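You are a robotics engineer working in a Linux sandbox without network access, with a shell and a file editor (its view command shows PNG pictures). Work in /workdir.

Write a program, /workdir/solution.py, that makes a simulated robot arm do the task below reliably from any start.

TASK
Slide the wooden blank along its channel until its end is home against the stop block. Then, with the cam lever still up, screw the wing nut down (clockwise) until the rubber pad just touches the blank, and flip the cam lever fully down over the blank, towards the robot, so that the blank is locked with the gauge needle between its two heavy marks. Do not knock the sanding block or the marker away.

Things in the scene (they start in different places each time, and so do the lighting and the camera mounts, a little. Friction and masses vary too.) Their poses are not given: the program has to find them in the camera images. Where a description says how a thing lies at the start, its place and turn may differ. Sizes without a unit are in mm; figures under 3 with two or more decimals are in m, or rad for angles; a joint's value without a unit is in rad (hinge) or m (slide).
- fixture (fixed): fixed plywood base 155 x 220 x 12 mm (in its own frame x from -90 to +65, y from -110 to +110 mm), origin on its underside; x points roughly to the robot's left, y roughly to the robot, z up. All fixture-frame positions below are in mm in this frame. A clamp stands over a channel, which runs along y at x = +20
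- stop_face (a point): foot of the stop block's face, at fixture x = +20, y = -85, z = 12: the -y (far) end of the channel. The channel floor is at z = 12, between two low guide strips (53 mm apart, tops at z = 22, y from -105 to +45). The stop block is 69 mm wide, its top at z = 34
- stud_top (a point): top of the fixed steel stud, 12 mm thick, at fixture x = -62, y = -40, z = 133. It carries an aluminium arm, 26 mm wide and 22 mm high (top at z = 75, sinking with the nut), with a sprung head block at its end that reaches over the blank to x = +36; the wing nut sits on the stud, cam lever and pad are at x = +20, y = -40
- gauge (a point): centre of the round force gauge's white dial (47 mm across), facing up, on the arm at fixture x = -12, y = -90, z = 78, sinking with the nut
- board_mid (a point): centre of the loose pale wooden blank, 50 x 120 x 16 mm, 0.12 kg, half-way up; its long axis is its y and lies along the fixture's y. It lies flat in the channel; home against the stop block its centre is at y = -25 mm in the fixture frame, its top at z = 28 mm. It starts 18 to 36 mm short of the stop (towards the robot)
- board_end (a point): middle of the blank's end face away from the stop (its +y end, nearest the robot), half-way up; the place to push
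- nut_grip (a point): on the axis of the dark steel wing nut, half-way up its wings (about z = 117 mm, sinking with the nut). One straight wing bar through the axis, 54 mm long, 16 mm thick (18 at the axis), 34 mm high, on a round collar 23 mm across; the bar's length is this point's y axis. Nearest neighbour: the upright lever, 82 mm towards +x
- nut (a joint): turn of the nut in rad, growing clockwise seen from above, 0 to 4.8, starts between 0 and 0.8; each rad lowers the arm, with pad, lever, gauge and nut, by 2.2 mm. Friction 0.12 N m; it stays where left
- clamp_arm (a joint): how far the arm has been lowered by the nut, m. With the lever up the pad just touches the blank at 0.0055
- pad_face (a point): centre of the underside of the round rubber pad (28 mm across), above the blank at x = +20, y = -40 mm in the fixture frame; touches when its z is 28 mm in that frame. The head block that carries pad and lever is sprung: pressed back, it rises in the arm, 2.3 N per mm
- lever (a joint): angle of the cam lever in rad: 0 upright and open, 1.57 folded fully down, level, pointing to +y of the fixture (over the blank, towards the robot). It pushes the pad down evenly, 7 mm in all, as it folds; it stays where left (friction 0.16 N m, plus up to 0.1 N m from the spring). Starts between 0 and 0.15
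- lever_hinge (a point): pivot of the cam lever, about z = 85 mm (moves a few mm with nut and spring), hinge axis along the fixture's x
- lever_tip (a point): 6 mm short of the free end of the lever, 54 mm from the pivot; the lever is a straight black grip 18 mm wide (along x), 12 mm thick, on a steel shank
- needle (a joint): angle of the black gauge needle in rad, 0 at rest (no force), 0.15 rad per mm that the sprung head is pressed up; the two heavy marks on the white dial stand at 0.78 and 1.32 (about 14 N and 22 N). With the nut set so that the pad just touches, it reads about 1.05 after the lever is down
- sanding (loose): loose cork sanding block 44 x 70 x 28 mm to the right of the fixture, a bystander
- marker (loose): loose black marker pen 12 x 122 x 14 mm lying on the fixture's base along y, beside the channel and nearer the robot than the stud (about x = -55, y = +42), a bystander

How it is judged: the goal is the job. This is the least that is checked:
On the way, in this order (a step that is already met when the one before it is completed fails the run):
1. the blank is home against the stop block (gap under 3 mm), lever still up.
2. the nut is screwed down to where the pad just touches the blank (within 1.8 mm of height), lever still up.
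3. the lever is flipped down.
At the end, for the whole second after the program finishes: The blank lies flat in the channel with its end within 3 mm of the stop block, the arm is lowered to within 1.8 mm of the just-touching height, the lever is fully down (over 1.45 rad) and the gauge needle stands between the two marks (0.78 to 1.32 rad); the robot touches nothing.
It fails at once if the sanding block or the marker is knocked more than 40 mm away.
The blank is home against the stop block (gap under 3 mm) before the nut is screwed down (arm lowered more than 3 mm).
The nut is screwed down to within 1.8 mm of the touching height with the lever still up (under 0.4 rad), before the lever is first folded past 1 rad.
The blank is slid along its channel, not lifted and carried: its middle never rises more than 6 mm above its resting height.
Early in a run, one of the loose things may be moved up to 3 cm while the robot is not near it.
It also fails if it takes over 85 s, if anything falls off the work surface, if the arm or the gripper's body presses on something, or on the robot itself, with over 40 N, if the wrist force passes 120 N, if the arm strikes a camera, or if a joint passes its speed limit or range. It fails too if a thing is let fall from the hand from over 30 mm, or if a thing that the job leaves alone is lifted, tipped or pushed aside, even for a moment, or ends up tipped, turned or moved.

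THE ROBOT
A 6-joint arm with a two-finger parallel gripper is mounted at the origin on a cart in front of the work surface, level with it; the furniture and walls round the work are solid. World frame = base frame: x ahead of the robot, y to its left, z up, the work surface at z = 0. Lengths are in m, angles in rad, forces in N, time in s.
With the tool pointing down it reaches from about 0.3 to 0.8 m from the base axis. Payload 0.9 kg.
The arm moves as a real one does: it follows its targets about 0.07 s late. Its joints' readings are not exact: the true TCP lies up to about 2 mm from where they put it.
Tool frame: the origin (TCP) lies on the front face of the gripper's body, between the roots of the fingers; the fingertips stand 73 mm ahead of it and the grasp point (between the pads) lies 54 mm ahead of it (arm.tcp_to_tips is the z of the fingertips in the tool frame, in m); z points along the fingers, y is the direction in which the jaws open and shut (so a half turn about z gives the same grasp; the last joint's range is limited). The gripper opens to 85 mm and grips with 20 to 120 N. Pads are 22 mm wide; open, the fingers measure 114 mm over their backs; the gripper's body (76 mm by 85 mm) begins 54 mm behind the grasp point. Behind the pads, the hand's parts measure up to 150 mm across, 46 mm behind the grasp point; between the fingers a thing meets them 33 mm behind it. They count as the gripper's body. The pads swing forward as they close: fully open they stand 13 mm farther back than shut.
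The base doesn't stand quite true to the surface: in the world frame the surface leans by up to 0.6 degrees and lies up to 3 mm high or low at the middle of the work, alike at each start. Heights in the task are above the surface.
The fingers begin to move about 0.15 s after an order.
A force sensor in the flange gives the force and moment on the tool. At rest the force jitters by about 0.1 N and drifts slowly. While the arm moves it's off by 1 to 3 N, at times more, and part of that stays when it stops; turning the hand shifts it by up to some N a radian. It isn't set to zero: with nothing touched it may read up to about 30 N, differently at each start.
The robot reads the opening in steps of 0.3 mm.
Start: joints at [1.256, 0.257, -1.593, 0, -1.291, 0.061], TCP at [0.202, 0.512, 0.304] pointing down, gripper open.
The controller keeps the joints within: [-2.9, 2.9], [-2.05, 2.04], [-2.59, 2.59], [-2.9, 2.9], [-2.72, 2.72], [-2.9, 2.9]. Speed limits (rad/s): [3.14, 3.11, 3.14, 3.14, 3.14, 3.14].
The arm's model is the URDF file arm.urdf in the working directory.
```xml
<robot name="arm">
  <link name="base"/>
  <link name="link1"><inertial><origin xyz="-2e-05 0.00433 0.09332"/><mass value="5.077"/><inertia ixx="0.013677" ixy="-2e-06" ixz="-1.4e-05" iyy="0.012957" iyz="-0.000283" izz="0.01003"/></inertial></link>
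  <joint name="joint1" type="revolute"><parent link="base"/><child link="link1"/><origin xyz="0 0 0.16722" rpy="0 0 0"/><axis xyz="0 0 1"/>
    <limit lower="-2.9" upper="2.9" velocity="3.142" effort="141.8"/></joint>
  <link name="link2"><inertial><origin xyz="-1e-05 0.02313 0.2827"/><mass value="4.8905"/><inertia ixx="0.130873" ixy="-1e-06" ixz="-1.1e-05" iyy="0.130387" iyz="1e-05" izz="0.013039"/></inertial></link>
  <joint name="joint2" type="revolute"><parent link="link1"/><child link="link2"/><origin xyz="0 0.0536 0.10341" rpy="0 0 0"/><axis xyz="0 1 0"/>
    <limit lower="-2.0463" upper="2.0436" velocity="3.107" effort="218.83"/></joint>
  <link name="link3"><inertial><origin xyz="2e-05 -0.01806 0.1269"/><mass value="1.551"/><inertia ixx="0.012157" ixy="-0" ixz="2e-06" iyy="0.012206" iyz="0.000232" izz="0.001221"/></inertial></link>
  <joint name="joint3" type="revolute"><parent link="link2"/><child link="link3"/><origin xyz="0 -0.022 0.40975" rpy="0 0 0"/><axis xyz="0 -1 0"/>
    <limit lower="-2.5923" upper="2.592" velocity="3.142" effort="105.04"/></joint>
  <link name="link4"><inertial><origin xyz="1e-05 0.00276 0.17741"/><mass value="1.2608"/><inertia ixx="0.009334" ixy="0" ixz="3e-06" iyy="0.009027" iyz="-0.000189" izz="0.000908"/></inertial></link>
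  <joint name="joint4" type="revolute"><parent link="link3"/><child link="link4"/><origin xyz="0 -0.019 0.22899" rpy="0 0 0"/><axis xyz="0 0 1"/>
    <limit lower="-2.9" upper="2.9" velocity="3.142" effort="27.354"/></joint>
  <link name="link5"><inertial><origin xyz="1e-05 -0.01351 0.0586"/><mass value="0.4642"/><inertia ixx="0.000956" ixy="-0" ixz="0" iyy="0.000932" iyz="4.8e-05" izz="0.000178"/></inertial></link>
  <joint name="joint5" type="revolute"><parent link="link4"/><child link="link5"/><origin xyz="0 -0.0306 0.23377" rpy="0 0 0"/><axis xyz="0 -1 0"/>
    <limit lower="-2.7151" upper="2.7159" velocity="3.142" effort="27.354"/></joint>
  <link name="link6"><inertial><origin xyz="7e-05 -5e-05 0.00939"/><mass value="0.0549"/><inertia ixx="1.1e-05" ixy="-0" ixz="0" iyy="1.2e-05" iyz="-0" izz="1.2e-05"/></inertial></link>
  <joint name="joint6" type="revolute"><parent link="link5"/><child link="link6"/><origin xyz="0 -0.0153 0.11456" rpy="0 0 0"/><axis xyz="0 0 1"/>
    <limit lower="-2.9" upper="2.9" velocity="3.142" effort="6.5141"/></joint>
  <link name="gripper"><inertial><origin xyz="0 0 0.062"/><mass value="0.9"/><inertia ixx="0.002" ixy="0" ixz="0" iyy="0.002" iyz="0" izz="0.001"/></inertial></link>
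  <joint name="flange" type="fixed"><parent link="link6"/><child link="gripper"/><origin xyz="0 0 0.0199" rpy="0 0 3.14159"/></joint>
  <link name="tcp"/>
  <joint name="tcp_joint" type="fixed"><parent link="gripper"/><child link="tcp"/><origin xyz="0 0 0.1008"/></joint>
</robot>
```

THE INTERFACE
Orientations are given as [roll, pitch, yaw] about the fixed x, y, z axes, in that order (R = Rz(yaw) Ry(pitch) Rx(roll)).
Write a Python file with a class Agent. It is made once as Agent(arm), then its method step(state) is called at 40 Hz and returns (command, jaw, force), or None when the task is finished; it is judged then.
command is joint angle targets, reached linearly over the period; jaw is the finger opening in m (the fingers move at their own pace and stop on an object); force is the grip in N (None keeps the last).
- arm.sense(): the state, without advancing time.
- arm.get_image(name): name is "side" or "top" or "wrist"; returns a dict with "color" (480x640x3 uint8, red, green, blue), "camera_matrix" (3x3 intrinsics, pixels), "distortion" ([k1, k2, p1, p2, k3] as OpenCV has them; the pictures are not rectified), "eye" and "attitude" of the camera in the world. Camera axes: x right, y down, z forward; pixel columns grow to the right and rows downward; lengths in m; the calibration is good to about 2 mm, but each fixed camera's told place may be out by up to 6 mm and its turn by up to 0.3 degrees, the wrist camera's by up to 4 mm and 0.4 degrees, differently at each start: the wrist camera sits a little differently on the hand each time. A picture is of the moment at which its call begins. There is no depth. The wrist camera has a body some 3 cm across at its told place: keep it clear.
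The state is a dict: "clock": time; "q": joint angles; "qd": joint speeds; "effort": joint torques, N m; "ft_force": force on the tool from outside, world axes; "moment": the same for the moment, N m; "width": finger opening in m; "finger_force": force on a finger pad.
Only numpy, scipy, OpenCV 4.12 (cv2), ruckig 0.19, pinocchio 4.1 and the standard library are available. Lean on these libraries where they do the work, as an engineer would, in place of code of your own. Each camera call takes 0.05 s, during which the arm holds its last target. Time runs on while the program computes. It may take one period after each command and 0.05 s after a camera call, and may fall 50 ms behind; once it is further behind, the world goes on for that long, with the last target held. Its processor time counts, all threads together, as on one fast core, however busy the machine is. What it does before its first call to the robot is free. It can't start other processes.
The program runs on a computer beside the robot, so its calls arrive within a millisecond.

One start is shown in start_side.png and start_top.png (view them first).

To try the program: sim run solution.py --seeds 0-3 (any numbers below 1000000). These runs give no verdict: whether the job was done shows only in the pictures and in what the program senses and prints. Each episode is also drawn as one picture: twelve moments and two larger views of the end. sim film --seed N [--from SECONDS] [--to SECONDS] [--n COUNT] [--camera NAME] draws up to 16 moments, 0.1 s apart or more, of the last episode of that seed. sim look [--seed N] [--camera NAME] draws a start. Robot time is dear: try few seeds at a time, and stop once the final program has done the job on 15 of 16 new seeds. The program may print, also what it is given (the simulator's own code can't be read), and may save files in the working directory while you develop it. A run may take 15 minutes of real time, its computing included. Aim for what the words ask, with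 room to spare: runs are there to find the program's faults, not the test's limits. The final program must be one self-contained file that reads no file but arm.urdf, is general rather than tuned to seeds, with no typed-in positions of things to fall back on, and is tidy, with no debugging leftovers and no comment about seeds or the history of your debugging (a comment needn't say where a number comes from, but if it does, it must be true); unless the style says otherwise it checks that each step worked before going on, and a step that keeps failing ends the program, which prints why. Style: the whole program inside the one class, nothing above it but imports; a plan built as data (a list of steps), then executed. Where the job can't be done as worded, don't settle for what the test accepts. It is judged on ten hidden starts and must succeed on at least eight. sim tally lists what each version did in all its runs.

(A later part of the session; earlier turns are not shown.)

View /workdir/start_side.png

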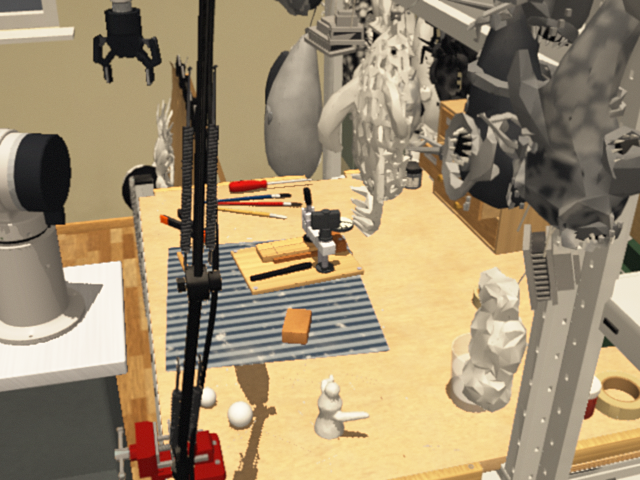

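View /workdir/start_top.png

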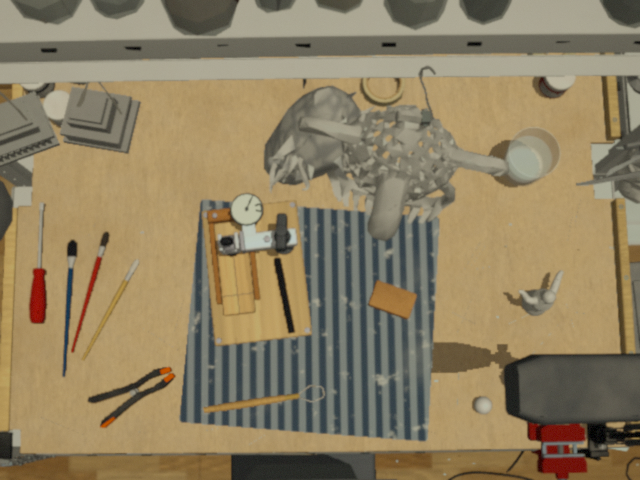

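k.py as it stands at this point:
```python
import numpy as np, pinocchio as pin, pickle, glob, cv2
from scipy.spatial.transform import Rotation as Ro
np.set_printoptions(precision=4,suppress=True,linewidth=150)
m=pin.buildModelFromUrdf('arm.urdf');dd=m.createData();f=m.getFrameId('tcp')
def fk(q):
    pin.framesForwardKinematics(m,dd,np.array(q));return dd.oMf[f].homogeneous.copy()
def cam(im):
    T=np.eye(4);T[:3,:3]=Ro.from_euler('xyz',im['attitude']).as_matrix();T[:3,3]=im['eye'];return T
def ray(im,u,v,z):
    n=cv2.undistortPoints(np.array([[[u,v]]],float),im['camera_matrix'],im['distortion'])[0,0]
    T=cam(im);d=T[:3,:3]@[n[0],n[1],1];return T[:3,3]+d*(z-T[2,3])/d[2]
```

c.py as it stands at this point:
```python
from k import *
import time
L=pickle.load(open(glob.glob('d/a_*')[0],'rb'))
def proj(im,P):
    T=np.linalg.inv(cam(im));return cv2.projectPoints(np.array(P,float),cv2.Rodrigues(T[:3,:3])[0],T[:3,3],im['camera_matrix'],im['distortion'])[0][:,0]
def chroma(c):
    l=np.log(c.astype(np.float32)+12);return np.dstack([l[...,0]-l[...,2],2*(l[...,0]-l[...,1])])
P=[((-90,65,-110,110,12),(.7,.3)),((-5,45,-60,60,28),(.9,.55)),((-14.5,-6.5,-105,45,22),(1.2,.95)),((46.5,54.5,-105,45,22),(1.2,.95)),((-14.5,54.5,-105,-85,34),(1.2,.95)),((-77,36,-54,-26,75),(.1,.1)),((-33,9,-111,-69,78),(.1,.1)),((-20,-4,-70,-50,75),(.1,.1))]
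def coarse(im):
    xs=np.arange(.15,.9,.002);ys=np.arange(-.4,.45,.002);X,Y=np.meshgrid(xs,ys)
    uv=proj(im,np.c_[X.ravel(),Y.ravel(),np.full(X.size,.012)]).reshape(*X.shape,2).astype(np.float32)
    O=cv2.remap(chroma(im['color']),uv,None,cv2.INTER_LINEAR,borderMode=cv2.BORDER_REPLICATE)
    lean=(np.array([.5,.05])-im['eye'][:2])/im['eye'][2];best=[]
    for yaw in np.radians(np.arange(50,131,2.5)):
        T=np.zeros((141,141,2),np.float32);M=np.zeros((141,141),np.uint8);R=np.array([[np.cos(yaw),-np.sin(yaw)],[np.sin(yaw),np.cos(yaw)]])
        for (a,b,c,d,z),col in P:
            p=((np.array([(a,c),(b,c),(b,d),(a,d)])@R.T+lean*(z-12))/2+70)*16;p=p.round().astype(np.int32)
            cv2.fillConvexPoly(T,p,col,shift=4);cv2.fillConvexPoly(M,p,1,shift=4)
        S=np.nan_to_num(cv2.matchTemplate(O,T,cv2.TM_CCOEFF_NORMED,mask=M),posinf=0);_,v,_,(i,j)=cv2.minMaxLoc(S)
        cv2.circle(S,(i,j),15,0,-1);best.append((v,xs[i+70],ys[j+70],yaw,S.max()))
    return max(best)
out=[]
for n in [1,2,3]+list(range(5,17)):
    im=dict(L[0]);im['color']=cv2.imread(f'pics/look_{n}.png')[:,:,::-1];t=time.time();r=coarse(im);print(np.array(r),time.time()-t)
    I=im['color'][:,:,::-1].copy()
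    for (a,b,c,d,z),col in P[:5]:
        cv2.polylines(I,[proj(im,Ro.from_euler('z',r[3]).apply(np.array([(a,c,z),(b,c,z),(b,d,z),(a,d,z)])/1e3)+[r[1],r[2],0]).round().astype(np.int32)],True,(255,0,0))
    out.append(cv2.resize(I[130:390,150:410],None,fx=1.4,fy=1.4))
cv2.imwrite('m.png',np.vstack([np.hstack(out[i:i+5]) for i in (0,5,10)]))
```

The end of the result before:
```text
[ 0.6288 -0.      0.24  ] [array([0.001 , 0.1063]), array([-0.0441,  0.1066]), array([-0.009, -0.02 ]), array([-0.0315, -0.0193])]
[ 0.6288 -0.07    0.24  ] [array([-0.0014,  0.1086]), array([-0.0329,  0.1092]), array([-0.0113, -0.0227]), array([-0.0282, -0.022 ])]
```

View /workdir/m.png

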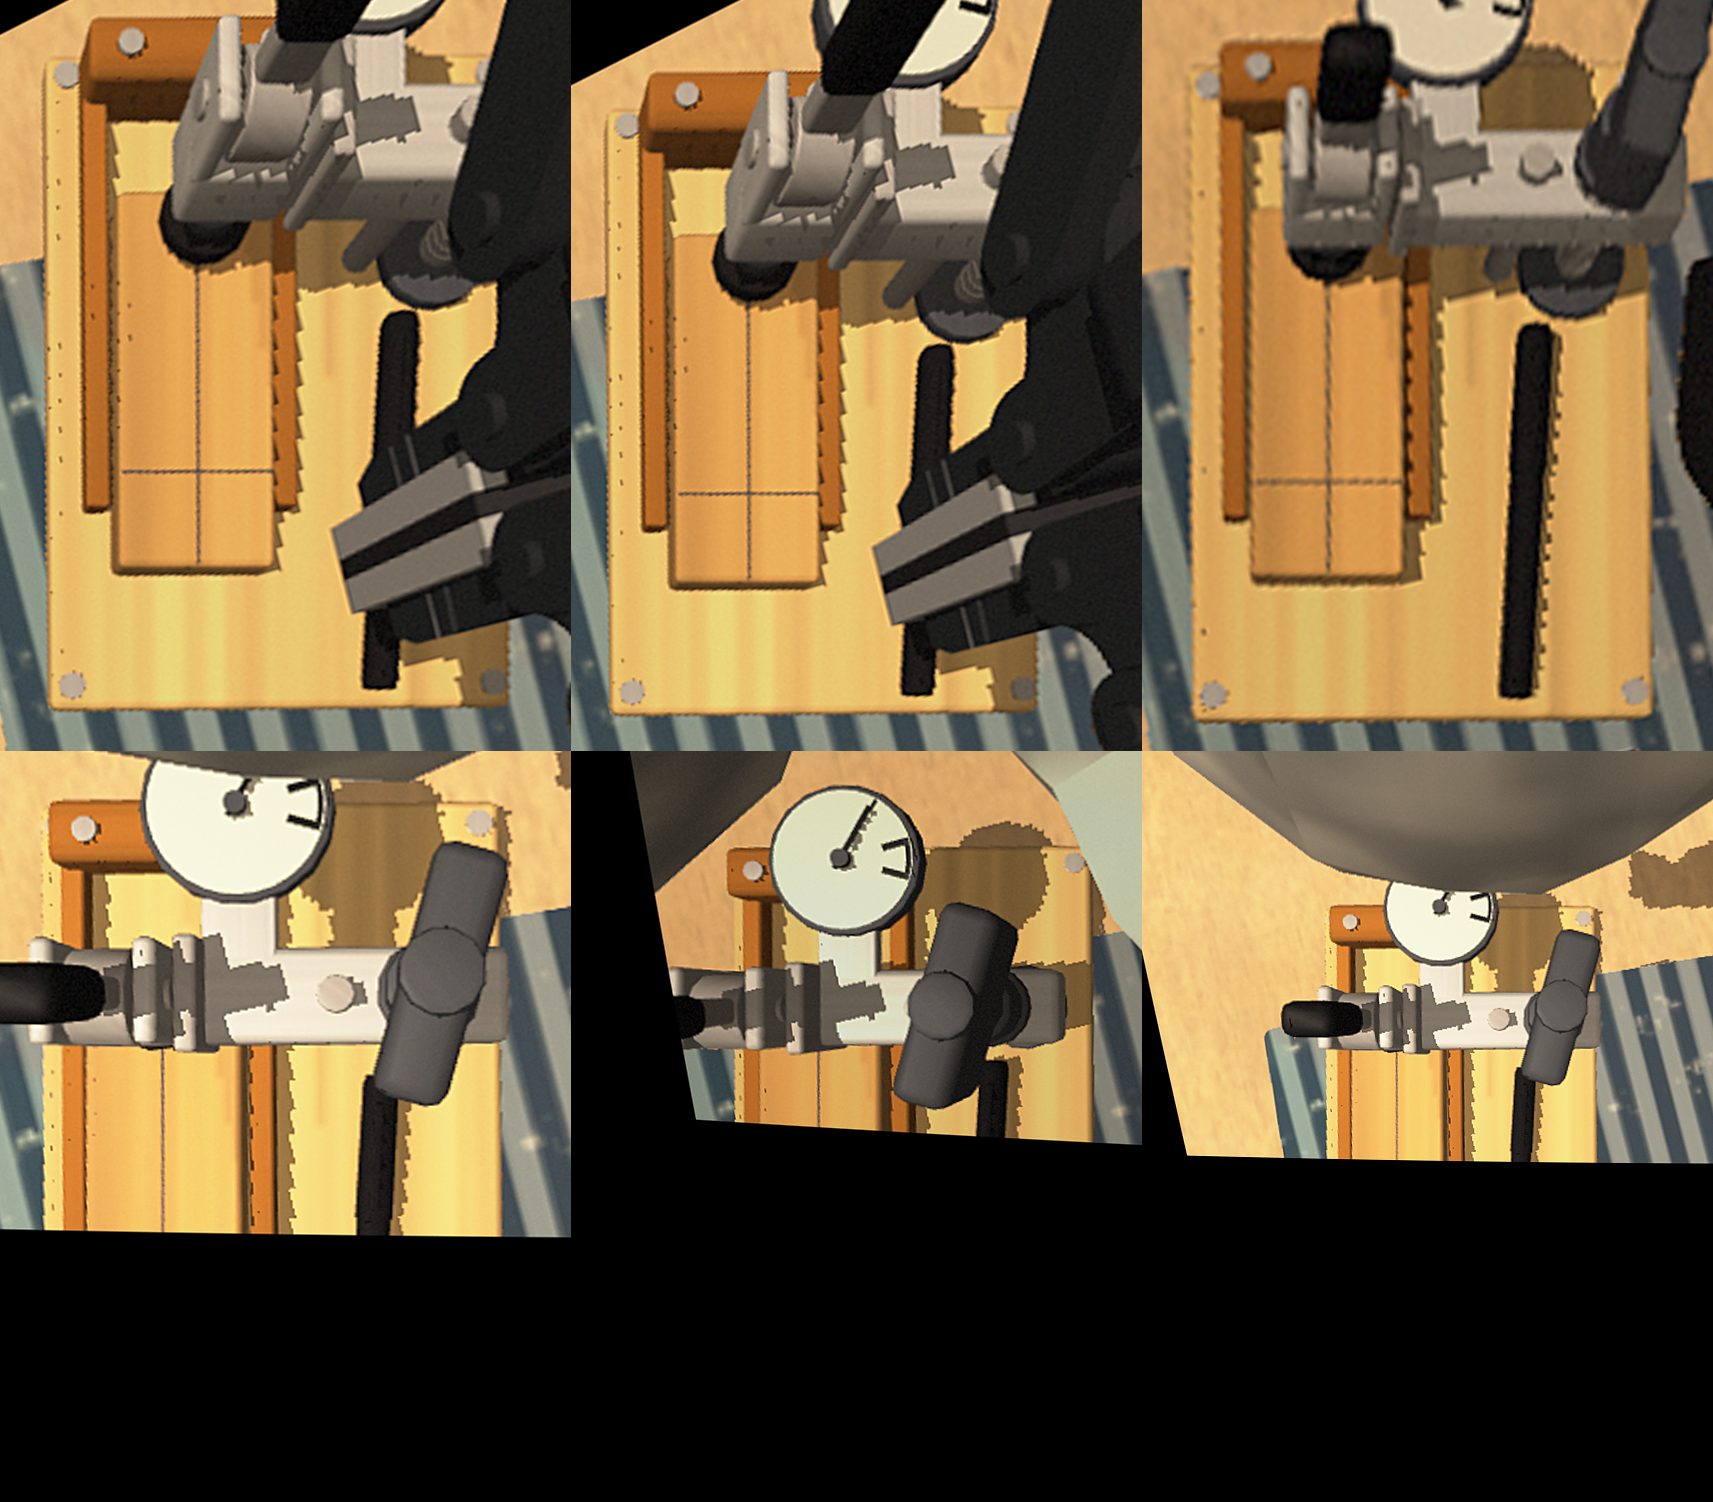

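```bash
cd /workdir; cat > solution.py <<'E'
import cv2
import numpy as np
import pinocchio as pin
import ruckig
from scipy.optimize import least_squares


class Agent:
    """Slides the blank home, sets the wing nut and folds the cam lever.

    Places on the fixture are in mm in its own frame, world poses in m, angles in rad.
    Whatever takes robot time is a generator that yields once per control period.
    """

    DT = 0.025
    JOINT_MARGIN = 0.04

    # The fixture.
    CORNER_SCREWS = [(57, 102, 12.5), (-82, 102, 12.5), (-82, -102, 12.5)]
    STOP_END_SCREWS = [(57, -102, 12.5), (42, -94, 35)]
    # Top faces, lowest first: (x0, x1, y0, y1, z) and their colour as chroma() gives it.
    FACES = [
        ((-90, 65, -110, 110, 12), (0.7, 0.3)),        # base
        ((-14.5, -6.5, -105, 45, 22), (1.2, 0.95)),    # guide strips
        ((46.5, 54.5, -105, 45, 22), (1.2, 0.95)),
        ((-5, 45, -60, 60, 28), (0.9, 0.55)),          # blank
        ((-14.5, 54.5, -105, -85, 34), (1.2, 0.95)),   # stop block
        ((-77, 36, -54, -26, 75), (0.1, 0.1)),         # clamp arm
        ((-20, -4, -70, -50, 75), (0.1, 0.1)),         # gauge bracket
        ((-33, 9, -111, -69, 78), (0.1, 0.1)),         # dial
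    ]
    CHANNEL_X = 20
    BLANK_TOP = 28
    BLANK_END_HOME = 35        # y of the blank's near end when it is home
    PENCIL_LINE = 30           # from the blank's near end to the line drawn across it
    NUT = np.array([-62.0, -40.0, 117.0])
    NUT_PITCH = 2.2            # mm per rad; at nut angle 0 the wing bar lies along y
    NUT_TOUCH = 5.5 / NUT_PITCH
    NUT_PLAY = 0.09            # turn of the pads on the hub before they drive the wings
    HINGE = np.array([20.0, -40.0, 85.0])
    LEVER_DOWN = 1.57
    CAM_LIFT = 7
    DIAL = np.array([-12.0, -90.0, 78.0])
    NEEDLE_MARKS = (0.78, 1.32)    # half-way between them the needle points to -x

    # The hand.
    TIP_EDGE = 6.5             # half the thickness of the two shut fingertips
    LEAN = 0.35                # towards the robot, clear of the clamp and of what hangs above
    TRAVEL_Z = 175             # fingertip height that clears the whole fixture
    CRASH_FORCE = 25
    # Camera stations as (heading, lean) of the hand.
    SURVEY_VIEWS = [(-1.05, 0.3), (1.05, 0.15), (0.0, 0.55)]
    CHECK_VIEW = (0.5, 0.25)

    def __init__(self, arm):
        cv2.setNumThreads(1)
        self.arm = arm
        self.model = pin.buildModelFromUrdf("arm.urdf")
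        self.data = self.model.createData()
        self.tcp = self.model.getFrameId("tcp")
        self.state = self.q = None
        self.jaw = 0.085
        self.fixture = None                     # fixture frame in the world
        self.mount = None                       # wrist camera on the hand, as told
        self.mount_error = pin.SE3.Identity()   # from the told wrist camera to the true one
        self.views = []                         # wrist pictures of the scene as it now is
        self.nut = 0.4                          # best estimate; begins mid start range
        # Each step: name, action, check, tries. Both raise RuntimeError with the reason.
        self.plan = [
            ("locate the fixture", self.survey, self.check_start, 2),
            ("slide the blank home", self.push_blank, self.check_blank, 3),
            ("screw the nut down", self.turn_nut, self.check_nut, 3),
            ("fold the lever", self.fold_lever, self.check_lever, 2),
            ("inspect the clamp", self.look, self.check_locked, 2),
        ]
        self.job = self.execute()

    # ------------------------------------------------------------------ executive

    def step(self, state):
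        self.state = state
        if self.q is None:
            self.q = np.array(state["q"])
        try:
            next(self.job)
        except StopIteration:
            return None
        return self.q, self.jaw, 30.0

    def execute(self):
        for name, action, check, tries in self.plan:
            for attempt in range(1, tries + 1):
                try:
                    yield from action()
                    self.say(f"{name}: done, {check()}")
                    break
                except RuntimeError as fault:
                    reason = fault
                    self.say(f"{name}: try {attempt} failed, {reason}")
                    yield from self.withdraw()
            else:
                self.say(f"giving up, could not {name}: {reason}")
                return

    def say(self, text):
        print(f"[{self.state['clock']:5.1f} s] {text}")

    @staticmethod
    def require(condition, reason):
        if not condition:
            raise RuntimeError(reason)

    # ------------------------------------------------------------------ actions

    def survey(self):
        """Find the fixture from above, then fix its pose with the wrist camera."""
        wrist = self.picture("wrist")
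        self.mount = self.forward(self.state["q"]).actInv(wrist["pose"])
        self.fixture = self.find_fixture(self.picture("top"))
        self.views = []
        for heading, lean in self.SURVEY_VIEWS:
            yield from self.visit(heading, lean)
            self.views.append(self.picture("wrist"))
        self.fit_fixture(self.CORNER_SCREWS, reach=24)
        self.fit_fixture(self.CORNER_SCREWS + self.STOP_END_SCREWS, reach=5)

    def look(self):
        """Take a fresh wrist picture of the whole fixture."""
        self.jaw = 0.085
        yield from self.visit(*self.CHECK_VIEW)
        self.views = [self.picture("wrist")]

    def push_blank(self):
        """Push the blank's end with the shut fingertips until the stop resists."""
        def pose(y, z=22):
            return self.hand((self.CHANNEL_X, y, z), 0, self.LEAN, edge=-self.TIP_EDGE)

        if not self.views:
            yield from self.look()
        home = self.BLANK_END_HOME
        start = home + self.blank_gap() + 14
        self.views, self.jaw = [], 0.0
        yield from self.swing(pose(start + 20, self.TRAVEL_Z))
        yield from self.slide(pose(start, 45), 0.2)
        yield from self.slide(pose(start), 0.04, limit=10)
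        yield from self.slide(pose(home + 5), 0.03, limit=12)
        stopped = yield from self.press(pose(home - 6), force=7)
        yield from self.slide(pose(home + 15), 0.06, limit=np.inf)
        yield from self.slide(pose(home + 40, self.TRAVEL_Z), 0.25)
        self.require(stopped, "the stop block was not felt")
        yield from self.look()

    def turn_nut(self):
        """Grip the wing bar from above and turn it to the touching height."""
        if not self.views:
            yield from self.look()
        self.nut = self.nut_angle()
        first = self.nut
        last = self.NUT_TOUCH + self.NUT_PLAY * np.sign(self.NUT_TOUCH - first)
        side, last = self.choose_grip(first, last)

        def pose(angle, lift=0.0):
            tips = self.NUT + (0, 0, lift - 9 - self.NUT_PITCH * angle)
            return self.hand(tips, side - angle, 0)

        self.views, self.jaw = [], 0.045
        above = self.TRAVEL_Z - self.NUT[2]
        yield from self.swing(pose(first, above))
        yield from self.slide(pose(first), 0.07, limit=12)
        rest = yield from self.settle()
        give = np.zeros(3)
        self.jaw = 0.0
        yield from self.comply([pose(first)] * 40, rest, give)
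        width = self.state["width"]
        self.require(0.013 < width < 0.023, f"the jaws shut to {width * 1e3:.1f} mm on the nut")
        path = [pose(first + (last - first) * s) for s in self.ramp(last - first, 0.8, 2.0)]
        self.nut = (first + last) / 2
        yield from self.comply(path + path[-1:] * 8, rest, give)
        self.nut, self.jaw = last, 0.045
        yield from self.await_jaw()
        yield from self.slide(pin.SE3(np.eye(3), give) * pose(last, above + 5), 0.15)
        yield from self.look()

    def choose_grip(self, first, last):
        """Of the two grips half a turn apart, take the one the wrist can turn farthest.

        Returns the hand's heading at nut angle 0 and the nut angle that grip can reach.
        """
        limit = self.model.upperPositionLimit[5] - self.JOINT_MARGIN - 0.02
        wrist = self.inverse(self.hand(self.NUT, 0, 0))[5]
        grips = []
        for side in (np.pi / 2, -np.pi / 2, 3 * np.pi / 2):
            if abs(wrist - side + first) < limit:
                end = np.clip(wrist - side + last, -limit, limit) - wrist + side
                grips.append((side, end))
        return min(grips, key=lambda grip: round(abs(grip[1] - last), 3))

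    def fold_lever(self):
        """Draw the lever over with the edge of the shut fingertips and press it down."""
        def pose(angle, back=0.0, lift=0.0):
            edge = self.on_lever(angle, (0, -6 - back, 46)) + (0, 0, lift)
            return self.hand(edge, 0, self.LEAN, edge=self.TIP_EDGE)

        self.views, self.jaw = [], 0.0
        yield from self.swing(pose(0, back=18, lift=50))
        yield from self.await_jaw()
        yield from self.slide(pose(0, back=18), 0.08, limit=10)
        rest = yield from self.settle()
        yield from self.slide(pose(0), 0.04)
        nearly = self.LEVER_DOWN - 0.17
        yield from self.follow([pose(nearly * s) for s in self.ramp(nearly, 0.7, 2.0)])
        stopped = yield from self.press(pose(self.LEVER_DOWN, lift=-7), force=13, rest=rest)
        yield from self.slide(pose(self.LEVER_DOWN, lift=85), 0.15, limit=np.inf)
        self.require(stopped, "the lever's end stop was not felt")
        yield from self.look()

    def withdraw(self):
        """After a fault: let go of anything held and rise clear of the fixture."""
        self.views = []
        if self.fixture is None:
            return
        if self.jaw < 0.005 and self.state["width"] > 0.008:
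            self.jaw = 0.045
        yield from self.wait(0.6)
        pose = self.forward(self.q)
        tips = self.fixture.actInv(pose.act(np.array([0, 0, self.arm.tcp_to_tips])))
        rise = self.TRAVEL_Z / 1e3 - tips[2]
        if rise > 0.001:
            pose.translation = pose.translation - rise * pose.rotation[:, 2]
            yield from self.slide(pose, 0.08, limit=np.inf)

    # ------------------------------------------------------------------ checks

    def check_start(self):
        self.nut, lever = self.nut_angle(), self.lever_angle()
        self.require(-0.25 < self.nut < 1.05, f"the nut seems to start at {self.nut:.2f} rad")
        self.require(lever < 0.4, f"the lever is not up ({lever:.2f} rad)")
        return f"gap {self.blank_gap():.1f} mm, nut {self.nut:.2f} rad, lever {lever:.2f} rad"

    def check_blank(self):
        gap = self.blank_gap()
        self.require(gap < 2.0, f"the blank is {gap:.1f} mm short of the stop")
        return f"gap {gap:.1f} mm"

    def check_nut(self):
        self.nut, lever = self.nut_angle(), self.lever_angle()
        error = (self.nut - self.NUT_TOUCH) * self.NUT_PITCH
        self.require(abs(error) < 0.6, f"the arm is {error:+.1f} mm off the touching height")
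        self.require(lever < 0.4, f"the lever is not up ({lever:.2f} rad)")
        return f"nut {self.nut:.2f} rad, lever {lever:.2f} rad"

    def check_lever(self):
        lever = self.lever_angle()
        self.require(lever > 1.47, f"the lever stands at {lever:.2f} rad")
        return f"lever {lever:.2f} rad"

    def check_locked(self):
        needle = self.needle_angle()
        low, high = self.NEEDLE_MARKS
        self.require(low < needle < high, f"the needle reads {needle:.2f} rad")
        return f"{self.check_blank()}, needle {needle:.2f} rad"

    # ------------------------------------------------------------------ geometry

    def world(self, points):
        return np.asarray(points) / 1e3 @ self.fixture.rotation.T + self.fixture.translation

    def hand(self, point, heading, lean, edge=0.0):
        """TCP pose with the fingertips (or their edge, that far along +y) at a fixture point.

        At heading 0 the camera is on the +x side; lean tips the wrist towards +y.
        """
        turn = pin.rpy.rotate("x", -lean) @ pin.rpy.rpyToMatrix(np.pi, 0, heading)
        turn = self.fixture.rotation @ turn
        tips = np.array([0, -edge / 1e3, self.arm.tcp_to_tips])
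        return pin.SE3(turn, self.world(point) - turn @ tips)

    def on_lever(self, angle, points):
        """Fixture points of lever points given from the hinge with the lever upright."""
        sunk = self.nut * self.NUT_PITCH
        slack = self.NUT_TOUCH * self.NUT_PITCH - sunk
        sprung = max(0.0, self.CAM_LIFT * angle / self.LEVER_DOWN - slack)
        return np.asarray(points) @ pin.rpy.rotate("x", angle) + self.HINGE + (0, 0, sprung - sunk)

    def forward(self, q):
        pin.framesForwardKinematics(self.model, self.data, np.asarray(q))
        return self.data.oMf[self.tcp].copy()

    def inverse(self, pose, seed=None):
        """Joint angles for a TCP pose, elbow up unless a nearby seed is given."""
        if seed is None:
            bearing = np.arctan2(pose.translation[1], pose.translation[0])
            heading = np.arctan2(pose.rotation[1, 0], pose.rotation[0, 0])
            wrist = (bearing + 0.06 - heading + np.pi) % (2 * np.pi) - np.pi
            seed = [bearing, 0.2, -1.7, 0, -1.2, wrist]
        q = np.array(seed)
        for _ in range(50):
            error = pin.log6(self.forward(q).actInv(pose)).vector
            if np.linalg.norm(error) < 1e-6:
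                break
            jacobian = pin.computeFrameJacobian(self.model, self.data, q, self.tcp)
            change = np.linalg.lstsq(jacobian, error, rcond=1e-4)[0]
            q += change / max(1.0, np.abs(change).max() / 0.3)
        in_range = np.all(np.abs(q) < self.model.upperPositionLimit - self.JOINT_MARGIN)
        self.require(np.linalg.norm(error) < 1e-4 and in_range, "a pose is out of reach")
        return q

    # ------------------------------------------------------------------ motion

    def ramp(self, distance, speed, acceleration):
        """Fractions of a jerk-limited move over a distance, one for each period."""
        distance = max(abs(distance), 1e-4)
        move, trajectory = ruckig.InputParameter(1), ruckig.Trajectory(1)
        move.current_position, move.target_position = [0.0], [distance]
        move.max_velocity, move.max_acceleration = [speed], [acceleration]
        move.max_jerk = [8 * acceleration]
        ruckig.Ruckig(1).calculate(move, trajectory)
        times = np.linspace(0, trajectory.duration, int(trajectory.duration / self.DT) + 2)[1:]
        return [trajectory.at_time(t)[0][0] / distance for t in times]

    def force(self):
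        return np.array(self.state["ft_force"])

    def guard(self, rest, limit):
        load = np.linalg.norm(self.force() - rest)
        self.require(load < limit, f"the hand met an unexpected {load:.0f} N")

    def wait(self, seconds):
        for _ in range(round(seconds / self.DT)):
            yield

    def settle(self):
        """Let the arm come to rest; returns the force sensor's reading there."""
        yield from self.wait(0.25)
        return self.force()

    def await_jaw(self):
        for _ in range(80):
            if abs(self.state["width"] - self.jaw) < 0.003:
                return
            yield
        raise RuntimeError("the fingers did not reach their opening")

    def swing(self, pose):
        """Joint-space move between poses above the fixture."""
        start, change, rest = self.q, self.inverse(pose) - self.q, self.force()
        for s in self.ramp(np.abs(change * (1.5, 2, 2, 1, 1, 0.7)).max(), 1.4, 3.5):
            self.q = start + s * change
            yield
            self.guard(rest, self.CRASH_FORCE)
        yield from self.wait(0.1)

    def visit(self, heading, lean):
        """Bring the wrist camera to where it sees the whole fixture above the fingers."""
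        pose = self.hand((0, 0, 0), heading, lean)
        aim = self.mount.act(np.array([0, -0.055, 0.345]))
        pose.translation = self.world((-12, -10, 40)) - pose.rotation @ aim
        yield from self.swing(pose)
        yield from self.await_jaw()
        yield from self.settle()

    def line(self, goal, speed):
        start = self.forward(self.q)
        distance = np.linalg.norm(goal.translation - start.translation)
        return [pin.SE3.Interpolate(start, goal, s) for s in self.ramp(distance, speed, 0.8)]

    def follow(self, path, limit=CRASH_FORCE):
        rest = self.force()
        for pose in path:
            self.q = self.inverse(pose, self.q)
            yield
            self.guard(rest, limit)

    def slide(self, goal, speed, limit=CRASH_FORCE):
        yield from self.follow(self.line(goal, speed), limit)

    def press(self, goal, force, rest=None):
        """Creep towards a goal; returns whether that much force stopped the hand first."""
        if rest is None:
            rest = yield from self.settle()
        for pose in self.line(goal, 0.005):
            self.q = self.inverse(pose, self.q)
            yield
            if np.linalg.norm(self.force() - rest) > force:
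                return True
        return False

    def comply(self, path, rest, give):
        """Follow a path while yielding to side loads; the shift builds up in give."""
        for pose in path:
            load = self.force() - rest
            load -= np.clip(load, -2, 2)
            give += np.clip(2e-4 * load, -0.006, 0.006) * self.DT
            self.require(np.linalg.norm(give) < 0.008, "the grip is far off the nut's axis")
            self.q = self.inverse(pin.SE3(np.eye(3), give) * pose, self.q)
            yield
            self.guard(rest, 60)

    # ------------------------------------------------------------------ vision

    def picture(self, name):
        view = dict(self.arm.get_image(name))
        turn = pin.rpy.rpyToMatrix(*(float(angle) for angle in view["attitude"]))
        view["pose"] = pin.SE3(turn, np.array(view["eye"]))
        view["log"] = np.log(view["color"].astype(np.float32) + 12)
        return view

    @staticmethod
    def chroma(log):
        """Red over blue and red over green, which shadows hardly change."""
        return np.dstack([log[..., 0] - log[..., 2], 2 * (log[..., 0] - log[..., 1])])

    @staticmethod
    def rectify(view, plane, corner, size, pitch):
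        """Log colours on a grid (columns along x, rows along y) of a frame's level plane.

        plane is that frame seen from the camera; corner and pitch are in mm.
        """
        axes = plane.rotation[:, :2] * pitch / 1e3
        homography = np.column_stack([axes, plane.act(np.array(corner) / 1e3)])
        maps = cv2.initUndistortRectifyMap(view["camera_matrix"], view["distortion"],
                                           np.linalg.inv(homography), np.eye(3), size, cv2.CV_32FC1)
        return cv2.remap(view["log"], *maps, cv2.INTER_LINEAR, borderMode=cv2.BORDER_REPLICATE)

    def seen_from(self, view):
        return (view["pose"] * self.mount_error).actInv(self.fixture)

    def patch(self, view, centre, half, pitch):
        """A level square of a wrist picture round a fixture point."""
        count = 2 * round(half / pitch) + 1
        corner = np.subtract(centre, (half, half, 0))
        return self.rectify(view, self.seen_from(view), corner, (count, count), pitch)

    def project(self, view, points):
        plane = self.seen_from(view)
        return cv2.projectPoints(np.array(points, float) / 1e3, pin.log3(plane.rotation),
                                 np.array(plane.translation), view["camera_matrix"],
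                                 view["distortion"])[0][:, 0]

    def find_fixture(self, view):
        """Rough fixture pose: match its coloured top faces over the arm's reach."""
        pitch, half, corner = 3.0, 47, np.array([150.0, -450.0, 12.0])
        ground = self.chroma(self.rectify(view, view["pose"].inverse(), corner, (260, 300), pitch))
        sight = view["pose"].rotation[:, 2]
        parallax = -sight[:2] / sight[2]
        matches = []
        for yaw in np.radians(np.arange(48, 133, 3)):
            turn = pin.rpy.rotate("z", yaw)
            template = np.zeros((2 * half + 1, 2 * half + 1, 2), np.float32)
            mask = np.zeros(template.shape[:2], np.uint8)
            for (x0, x1, y0, y1, z), colour in self.FACES:
                face = np.array([(x0, y0), (x1, y0), (x1, y1), (x0, y1)]) @ turn[:2, :2].T
                face = (face + parallax * (z - corner[2])) / pitch + half
                face = np.round(16 * face).astype(np.int32)
                cv2.fillConvexPoly(template, face, colour, shift=4)
                cv2.fillConvexPoly(mask, face, 1, shift=4)
            scores = cv2.matchTemplate(ground, template, cv2.TM_CCOEFF_NORMED, mask=mask)
            _, score, _, place = cv2.minMaxLoc(np.nan_to_num(scores, posinf=0))
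            origin = np.append(corner[:2] + pitch * np.add(place, half), 0) / 1e3
            matches.append((score, pin.SE3(turn, origin)))
        score, pose = max(matches, key=lambda match: match[0])
        self.require(score > 0.45, "the top camera does not show the fixture")
        return pose

    def find_disc(self, image, radius, half):
        """Centre of a bright disc from the image's middle, and its match score (pixels)."""
        y, x = np.mgrid[-half:half + 1, -half:half + 1]
        disc = np.clip(radius + 0.5 - np.hypot(x, y), 0, 1).astype(np.float32)
        scores = cv2.matchTemplate(image, disc, cv2.TM_CCOEFF_NORMED)
        _, score, _, place = cv2.minMaxLoc(scores)
        return np.array(place) - (len(scores) - 1) / 2, score

    def fit_fixture(self, screws, reach):
        """Fit the fixture's pose and the wrist camera's mounting error to the screw heads."""
        pitch, sightings = 0.25, []
        for view in self.views:
            for screw in screws:
                grey = -self.chroma(self.patch(view, screw, reach + 6, pitch))[..., 0]
                shift, score = self.find_disc(grey, 4.1 / pitch, round(6 / pitch))
                if score > 0.75:
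                    pixel = self.project(view, [np.add(screw, (*shift * pitch, 0))])[0]
                    sightings.append((view, screw, pixel))
        self.require(len(sightings) >= 4 and len({s[1] for s in sightings}) >= 2,
                     "too few of the fixture's screws are in sight")

        def misses(x):
            self.fixture = pin.SE3(pin.rpy.rpyToMatrix(x[3:6]), x[:3])
            self.mount_error = pin.SE3(pin.exp3(x[9:]), x[6:9])
            return np.array([self.project(v, [screw])[0] - pixel for v, screw, pixel in sightings])

        guess = np.zeros(12)
        guess[:2] = self.fixture.translation[:2]
        guess[5] = pin.rpy.matrixToRpy(self.fixture.rotation)[2]
        spread = np.array([0.02, 0.02, 0.002, 0.005, 0.005, 0.05] + [0.0025] * 3 + [0.004] * 3)
        fit = least_squares(lambda x: np.append(misses(x) / 0.7, (x - guess) / spread), guess,
                            x_scale=spread, loss="cauchy", f_scale=2.5, ftol=1e-4)
        miss = np.median(np.linalg.norm(misses(fit.x), axis=1))
        self.require(miss < 2.0, f"the fixture's screws fit badly ({miss:.1f} pixels)")

    def blank_gap(self):
        """Gap to the stop block in mm, from the pencil line across the blank."""
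        pitch, low, high = 0.25, -12, 75
        corner = (self.CHANNEL_X - 18, self.BLANK_END_HOME - self.PENCIL_LINE + low, self.BLANK_TOP)
        view = self.views[-1]
        size = (round(36 / pitch), round((high - low) / pitch))
        red = self.rectify(view, self.seen_from(view), corner, size, pitch)[..., 0]
        ridge = cv2.morphologyEx(red, cv2.MORPH_BLACKHAT, np.ones((11, 1), np.uint8))
        ridge = cv2.GaussianBlur(ridge, (9, 7), 0)
        strength = np.percentile(ridge, 25, axis=1)
        # The blank's end can look like a line too, so take the first from the stop's side.
        rows = np.flatnonzero(strength > max(0.04, 0.4 * strength.max()))
        self.require(len(rows), "the pencil line on the blank is not in sight")
        return low + pitch * (rows[0] + np.argmax(strength[rows[0]:rows[0] + 10]))

    def best_silhouette(self, angles, corners_at, part):
        """The angle at which a dark box stands out most from what surrounds it."""
        contrast = np.zeros(len(angles))
        for view in self.views:
            light = view["log"].mean(axis=2)
            for i, angle in enumerate(angles):
                outline = cv2.convexHull(self.project(view, corners_at(angle)).astype(np.float32))
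                x, y, width, height = cv2.boundingRect(outline)
                around = cv2.getRectSubPix(light, (width + 17, height + 17),
                                           (x + width / 2, y + height / 2))
                inside = np.zeros(around.shape, np.uint8)
                outline = np.round(16 * (outline - (x - 8, y - 8))).astype(np.int32)
                cv2.fillConvexPoly(inside, outline, 1, shift=4)
                brush = cv2.getStructuringElement(cv2.MORPH_ELLIPSE, (11, 11))
                rim_out = cv2.dilate(inside, brush) - inside
                rim_in = inside - cv2.erode(inside, brush)
                contrast[i] += cv2.mean(around, rim_out)[0] - cv2.mean(around, rim_in)[0]
        self.require(contrast.max() > 0.25 * len(self.views), f"the {part} is not in sight")
        return float(angles[np.argmax(contrast)])

    @staticmethod
    def box(xs, ys, zs):
        return np.array([(x, y, z) for x in xs for y in ys for z in zs], float)

    def nut_angle(self):
        """The nut's turn, within a quarter turn of where it is believed to be."""
        bar = self.box((-7.5, 7.5), (-26, 26), (-16, 16))

        def corners_at(angle):
            return bar @ pin.rpy.rotate("z", angle) + self.NUT - (0, 0, self.NUT_PITCH * angle)

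        return self.best_silhouette(self.nut + np.arange(-1.56, 1.57, 0.03), corners_at, "wing nut")

    def lever_angle(self):
        grip = self.box((-8.5, 8.5), (-5.5, 5.5), (29, 59))
        return self.best_silhouette(np.arange(-0.1, 1.7, 0.02),
                                    lambda angle: self.on_lever(angle, grip), "lever")

    def needle_angle(self):
        """The darkest ray on the dial between its hub and the marks."""
        pitch = 0.25
        centre = self.DIAL - (0, 0, self.nut * self.NUT_PITCH)
        dial = self.patch(self.views[-1], centre, 31, pitch)[..., 2].copy()
        shift, score = self.find_disc(dial, 23.5 / pitch, round(26 / pitch))
        self.require(score > 0.3, "the dial is not in sight")
        hub = tuple(shift + (len(dial) - 1) / 2)
        rays = cv2.warpPolar(dial, (48, 360), hub, 12 / pitch, cv2.INTER_LINEAR)[:, 22:]
        bearing = np.radians(np.argmin(cv2.blur(rays, (1, 7)).mean(axis=1)))
        return np.mean(self.NEEDLE_MARKS) + np.pi - bearing
E
cat > mkdev.py <<'E'
s=open('solution.py').read()
s+='''

import pickle
_A=Agent
class Agent(_A):
    def __init__(s,arm):
        super().__init__(arm);s.pics=[];s.trace=[]
    def picture(s,name):
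        v=super().picture(name);s.pics.append({k:x for k,x in v.items() if k not in('log','pose')}|{'name':name,'q':s.state['q'],'t':s.state['clock']});return v
    def tips(s):
        return 1e3*s.fixture.actInv(s.forward(s.state['q']).act(np.array([0,0,s.arm.tcp_to_tips])))
    def fit_fixture(s,*a,**k):
        super().fit_fixture(*a,**k);print('   fix',s.fixture.translation.round(4),pin.rpy.matrixToRpy(s.fixture.rotation).round(4),'cam',(s.mount_error.translation*1e3).round(1),pin.log3(s.mount_error.rotation).round(4))
    def press(s,*a,**k):
        r=yield from super().press(*a,**k);print('   press',r,s.tips().round(1));return r
    def comply(s,p,rest,give):
        m=0
        for _ in super().comply(p,rest,give):
            m=max(m,np.linalg.norm(s.force()-rest));yield
        print('   comply give',(give*1e3).round(1),'max',round(m,1),'width',round(s.state['width'],4))
    def step(s,st):
        r=super().step(st)
        if s.fixture is not None:s.trace.append([st['clock'],*s.tips(),*(s.fixture.rotation.T@st['ft_force']),st['width'],*st['q'],st['moment'][2]])
        if r is None:
            n='d/r_%.4f.pkl'%s.pics[1]['eye'][0];print('  ',n);pickle.dump((s.pics,np.array(s.trace)),open(n,'wb'))
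        return r
'''
open('dev.py','w').write(s)
E
python3 mkdev.py
cat > t.py <<'E'
from k import *
import solution,time,types
L=pickle.load(open(glob.glob('d/a_*')[0],'rb'))
class Arm:
    tcp_to_tips=.0726
    def get_image(s,n):return s.im
arm=Arm();a=solution.Agent(arm)
def pic(im):arm.im=im;return a.picture('x')
for n in [1,2,3]+list(range(5,17)):
    im=dict(L[0]);im['color']=cv2.imread(f'pics/look_{n}.png')[:,:,::-1];t=time.process_time();p=a.find_fixture(pic(im));print(p.translation,pin.rpy.matrixToRpy(p.rotation)[2].round(2),time.process_time()-t)
a.fixture=a.find_fixture(pic(L[0]));print(a.fixture)
a.views=[pic(L[i]) for i in (2,4,5,6,8,9)]
t=time.process_time()
a.fit_fixture(a.CORNER_SCREWS,24);print(a.fixture,a.mount_error);a.fit_fixture(a.CORNER_SCREWS+a.STOP_END_SCREWS,5);print(a.fixture,a.mount_error,time.process_time()-t)
V=a.views
for v in V[3:]:
    a.views=[v]
    for f in (a.blank_gap,a.nut_angle,a.lever_angle,a.needle_angle):
        try:print(f.__name__,f())
        except RuntimeError as e:print(e)
print(time.process_time()-t)
a.mount=a.forward(L[2]['q']).actInv(V[0]['pose'])
for x,y,yaw in [(.46,0,1.25),(.46,.16,1.9),(.58,0,1.9),(.58,.16,1.25),(.46,0,1.9),(.46,.16,1.25)]:
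    a.fixture=pin.SE3(pin.rpy.rotate('z',yaw),np.array([x,y,0.]));print()
    for h,l in a.SURVEY_VIEWS+[a.CHECK_VIEW]:
        pose=a.hand((0,0,0),h,l);pose.translation=a.world((-12,-10,40))-pose.rotation@a.mount.act(np.array([0,-.055,.345]))
        try:print(pose.translation,a.inverse(pose))
        except RuntimeError as e:print(e)
    for p in [(20,125,175),(20,125,22)]:
        try:print(a.inverse(a.hand(p,0,a.LEAN)))
        except RuntimeError as e:print(e)
    print([a.choose_grip(f,2.59) for f in (0,.4,.8)])
E
python3 t.py
```

```text
[0.519 0.075 0.   ] 1.83 2.379164009
[0.543 0.063 0.   ] 1.36 2.108103168
[0.519 0.057 0.   ] 1.62 2.103187911
[0.549 0.057 0.   ] 1.31 2.1179492280000005
[0.555 0.138 0.   ] 1.47 2.124475329999999
[0.558 0.006 0.   ] 1.47 2.283333242000001
[0.573 0.147 0.   ] 1.41 2.3247990310000013
[0.471 0.135 0.   ] 1.78 2.2170501540000025
[0.525 0.075 0.   ] 1.73 2.220529442
[0.534 0.036 0.   ] 1.36 2.1049488079999996
[0.501 0.105 0.   ] 1.26 2.0913450700000027
[0.537 0.105 0.   ] 1.31 2.1162294169999996
[0.546 0.15  0.   ] 1.47 2.169341148000001
[0.525 0.108 0.   ] 1.83 2.0764588659999994
[0.519 0.057 0.   ] 1.31 2.070760683000003
  R =
 0.207912 -0.978148         0
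 0.978148  0.207912         0
        0         0         1
  p = 0.543 0.063     0

  R =
   0.240233   -0.970714  0.00149241
   0.970713    0.240235  0.00162972
-0.00194052  0.00105719    0.999998
  p =   0.537354  0.0625118 0.00188947
   R =
    0.999998  0.000945804    -0.001723
-0.000950177     0.999996  -0.00253912
  0.00172059   0.00254076     0.999995
  p =  -0.00137871  -0.00130469 -6.45147e-05

  R =
    0.239286    -0.970926   0.00672207
    0.970948     0.239288 -0.000577022
 -0.00104827   0.00666486     0.999977
  p =   0.537305  0.0627542 0.00109853
   R =
   0.999998  0.00183476  -0.0012628
-0.00183638    0.999997 -0.00128059
 0.00126045  0.00128291    0.999998
  p =  -0.00153855  -0.00190138 -0.000102218
 0.5414460150000053
blank_gap 31.5
the wing nut is not in sight
lever_angle 0.12000000000000002
the dial is not in sight
blank_gap 31.5
nut_angle 0.3400000000000013
lever_angle 0.12000000000000002
needle_angle 1.940117918517108
blank_gap 30.75
nut_angle 0.4300000000000014
lever_angle 0.12000000000000002
needle_angle 0.247148544082608
0.7816025010000018

[ 0.3664 -0.0071  0.2993] [ 0.1581 -0.3623 -2.2332 -0.1616 -1.0087  0.0264]
[ 0.4532 -0.0117  0.3174] [ 0.0778 -0.0629 -1.9237 -0.0638 -1.1432 -2.1998]
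[0.3314 0.0031 0.2824] [ 0.3258 -0.5913 -2.4835 -0.4353 -0.8431 -0.699 ]
[ 0.4178 -0.0156  0.3136] [ 0.0987 -0.204  -2.0719 -0.1166 -1.0475 -1.6044]
[ 0.4726 -0.4106 -2.4164 -0.3148 -0.9097 -0.6113]
a pose is out of reach
[(-1.5707963267948966, np.float64(2.59)), (1.5707963267948966, np.float64(2.59)), (1.5707963267948966, np.float64(2.59))]

[0.3898 0.0977 0.2993] [ 0.3284 -0.2709 -2.1522  0.0003 -0.9603 -0.5218]
[0.4617 0.1466 0.3174] [ 0.38    0.0096 -1.8474 -0.0084 -1.1347 -2.5671]
[0.3557 0.0846 0.2824] [ 0.3225 -0.5036 -2.396   0.0055 -0.6992 -1.5807]
[0.4358 0.122  0.3136] [ 0.3492 -0.1205 -1.99   -0.0058 -1.0222 -2.0484]
[ 0.5463 -0.4322 -2.409  -0.1007 -0.825  -1.2981]
a pose is out of reach
[(-1.5707963267948966, np.float64(2.59)), (1.5707963267948966, np.float64(2.59)), (1.5707963267948966, np.float64(2.59))]

[ 0.5098 -0.0623  0.2993] [-0.1161  0.037  -1.8625  0.1544 -0.9754 -1.0357]
a pose is out of reach
[ 0.4757 -0.0754  0.2824] [-0.2325 -0.1073 -2.072   0.4236 -0.7441 -2.3835]
[ 0.5558 -0.038   0.3136] [-0.0473  0.1471 -1.7081  0.1047 -1.0556 -2.4884]
[-0.0647 -0.1293 -2.1595  0.1854 -0.795  -2.0737]
[-0.0702  0.174  -2.264   0.3486 -0.401  -2.2712]
[(-1.5707963267948966, np.float64(2.59)), (-1.5707963267948966, np.float64(2.59)), (1.5707963267948966, np.float64(2.59))]

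[0.4864 0.1529 0.2993] [ 0.464   0.0449 -1.8941 -0.2505 -1.0017  0.3783]
[0.5732 0.1483 0.3174] [ 0.3459  0.2806 -1.5496 -0.0995 -1.1949 -1.9229]
[0.4514 0.1631 0.2824] [ 0.6071 -0.0729 -2.1375 -0.6072 -0.823  -0.2796]
[0.5378 0.1444 0.3136] [ 0.3892  0.1595 -1.7224 -0.1843 -1.0756 -1.288 ]
[ 0.668   0.0834 -2.0062 -0.3776 -0.8899 -0.3664]
[ 0.6586  0.3389 -2.1285 -0.5773 -0.5487 -0.1135]
[(1.5707963267948966, np.float64(2.59)), (1.5707963267948966, np.float64(2.59)), (1.5707963267948966, np.float64(2.59))]

[ 0.3898 -0.0623  0.2993] [-0.1582 -0.2645 -2.1312  0.1637 -1.0142 -1.0766]
a pose is out of reach
[ 0.3557 -0.0754  0.2824] [-0.3393 -0.4294 -2.311   0.4411 -0.8616 -2.4617]
[ 0.4358 -0.038   0.3136] [-0.0621 -0.1451 -2.0002  0.1086 -1.0573 -2.5046]
[-0.0971 -0.4858 -2.412   0.1816 -0.9027 -2.0873]
a pose is out of reach
[(-1.5707963267948966, np.float64(2.59)), (-1.5707963267948966, np.float64(2.59)), (1.5707963267948966, np.float64(2.59))]

[0.3664 0.1529 0.2993] [ 0.6178 -0.2297 -2.1475 -0.2769 -1.0597  0.534 ]
[0.4532 0.1483 0.3174] [ 0.4365  0.0093 -1.858  -0.1119 -1.1672 -1.8251]
[0.3314 0.1631 0.2824] [ 0.8395 -0.3381 -2.3512 -0.6131 -0.9844 -0.1008]
[0.4178 0.1444 0.3136] [ 0.5034 -0.1132 -2.003  -0.2064 -1.0889 -1.1656]
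[ 0.878  -0.1473 -2.2315 -0.3993 -0.9643 -0.1577]
[ 0.8628  0.1595 -2.373  -0.6347 -0.5651  0.1468]
[(1.5707963267948966, np.float64(2.59)), (1.5707963267948966, np.float64(2.59)), (1.5707963267948966, np.float64(2.59))]
```

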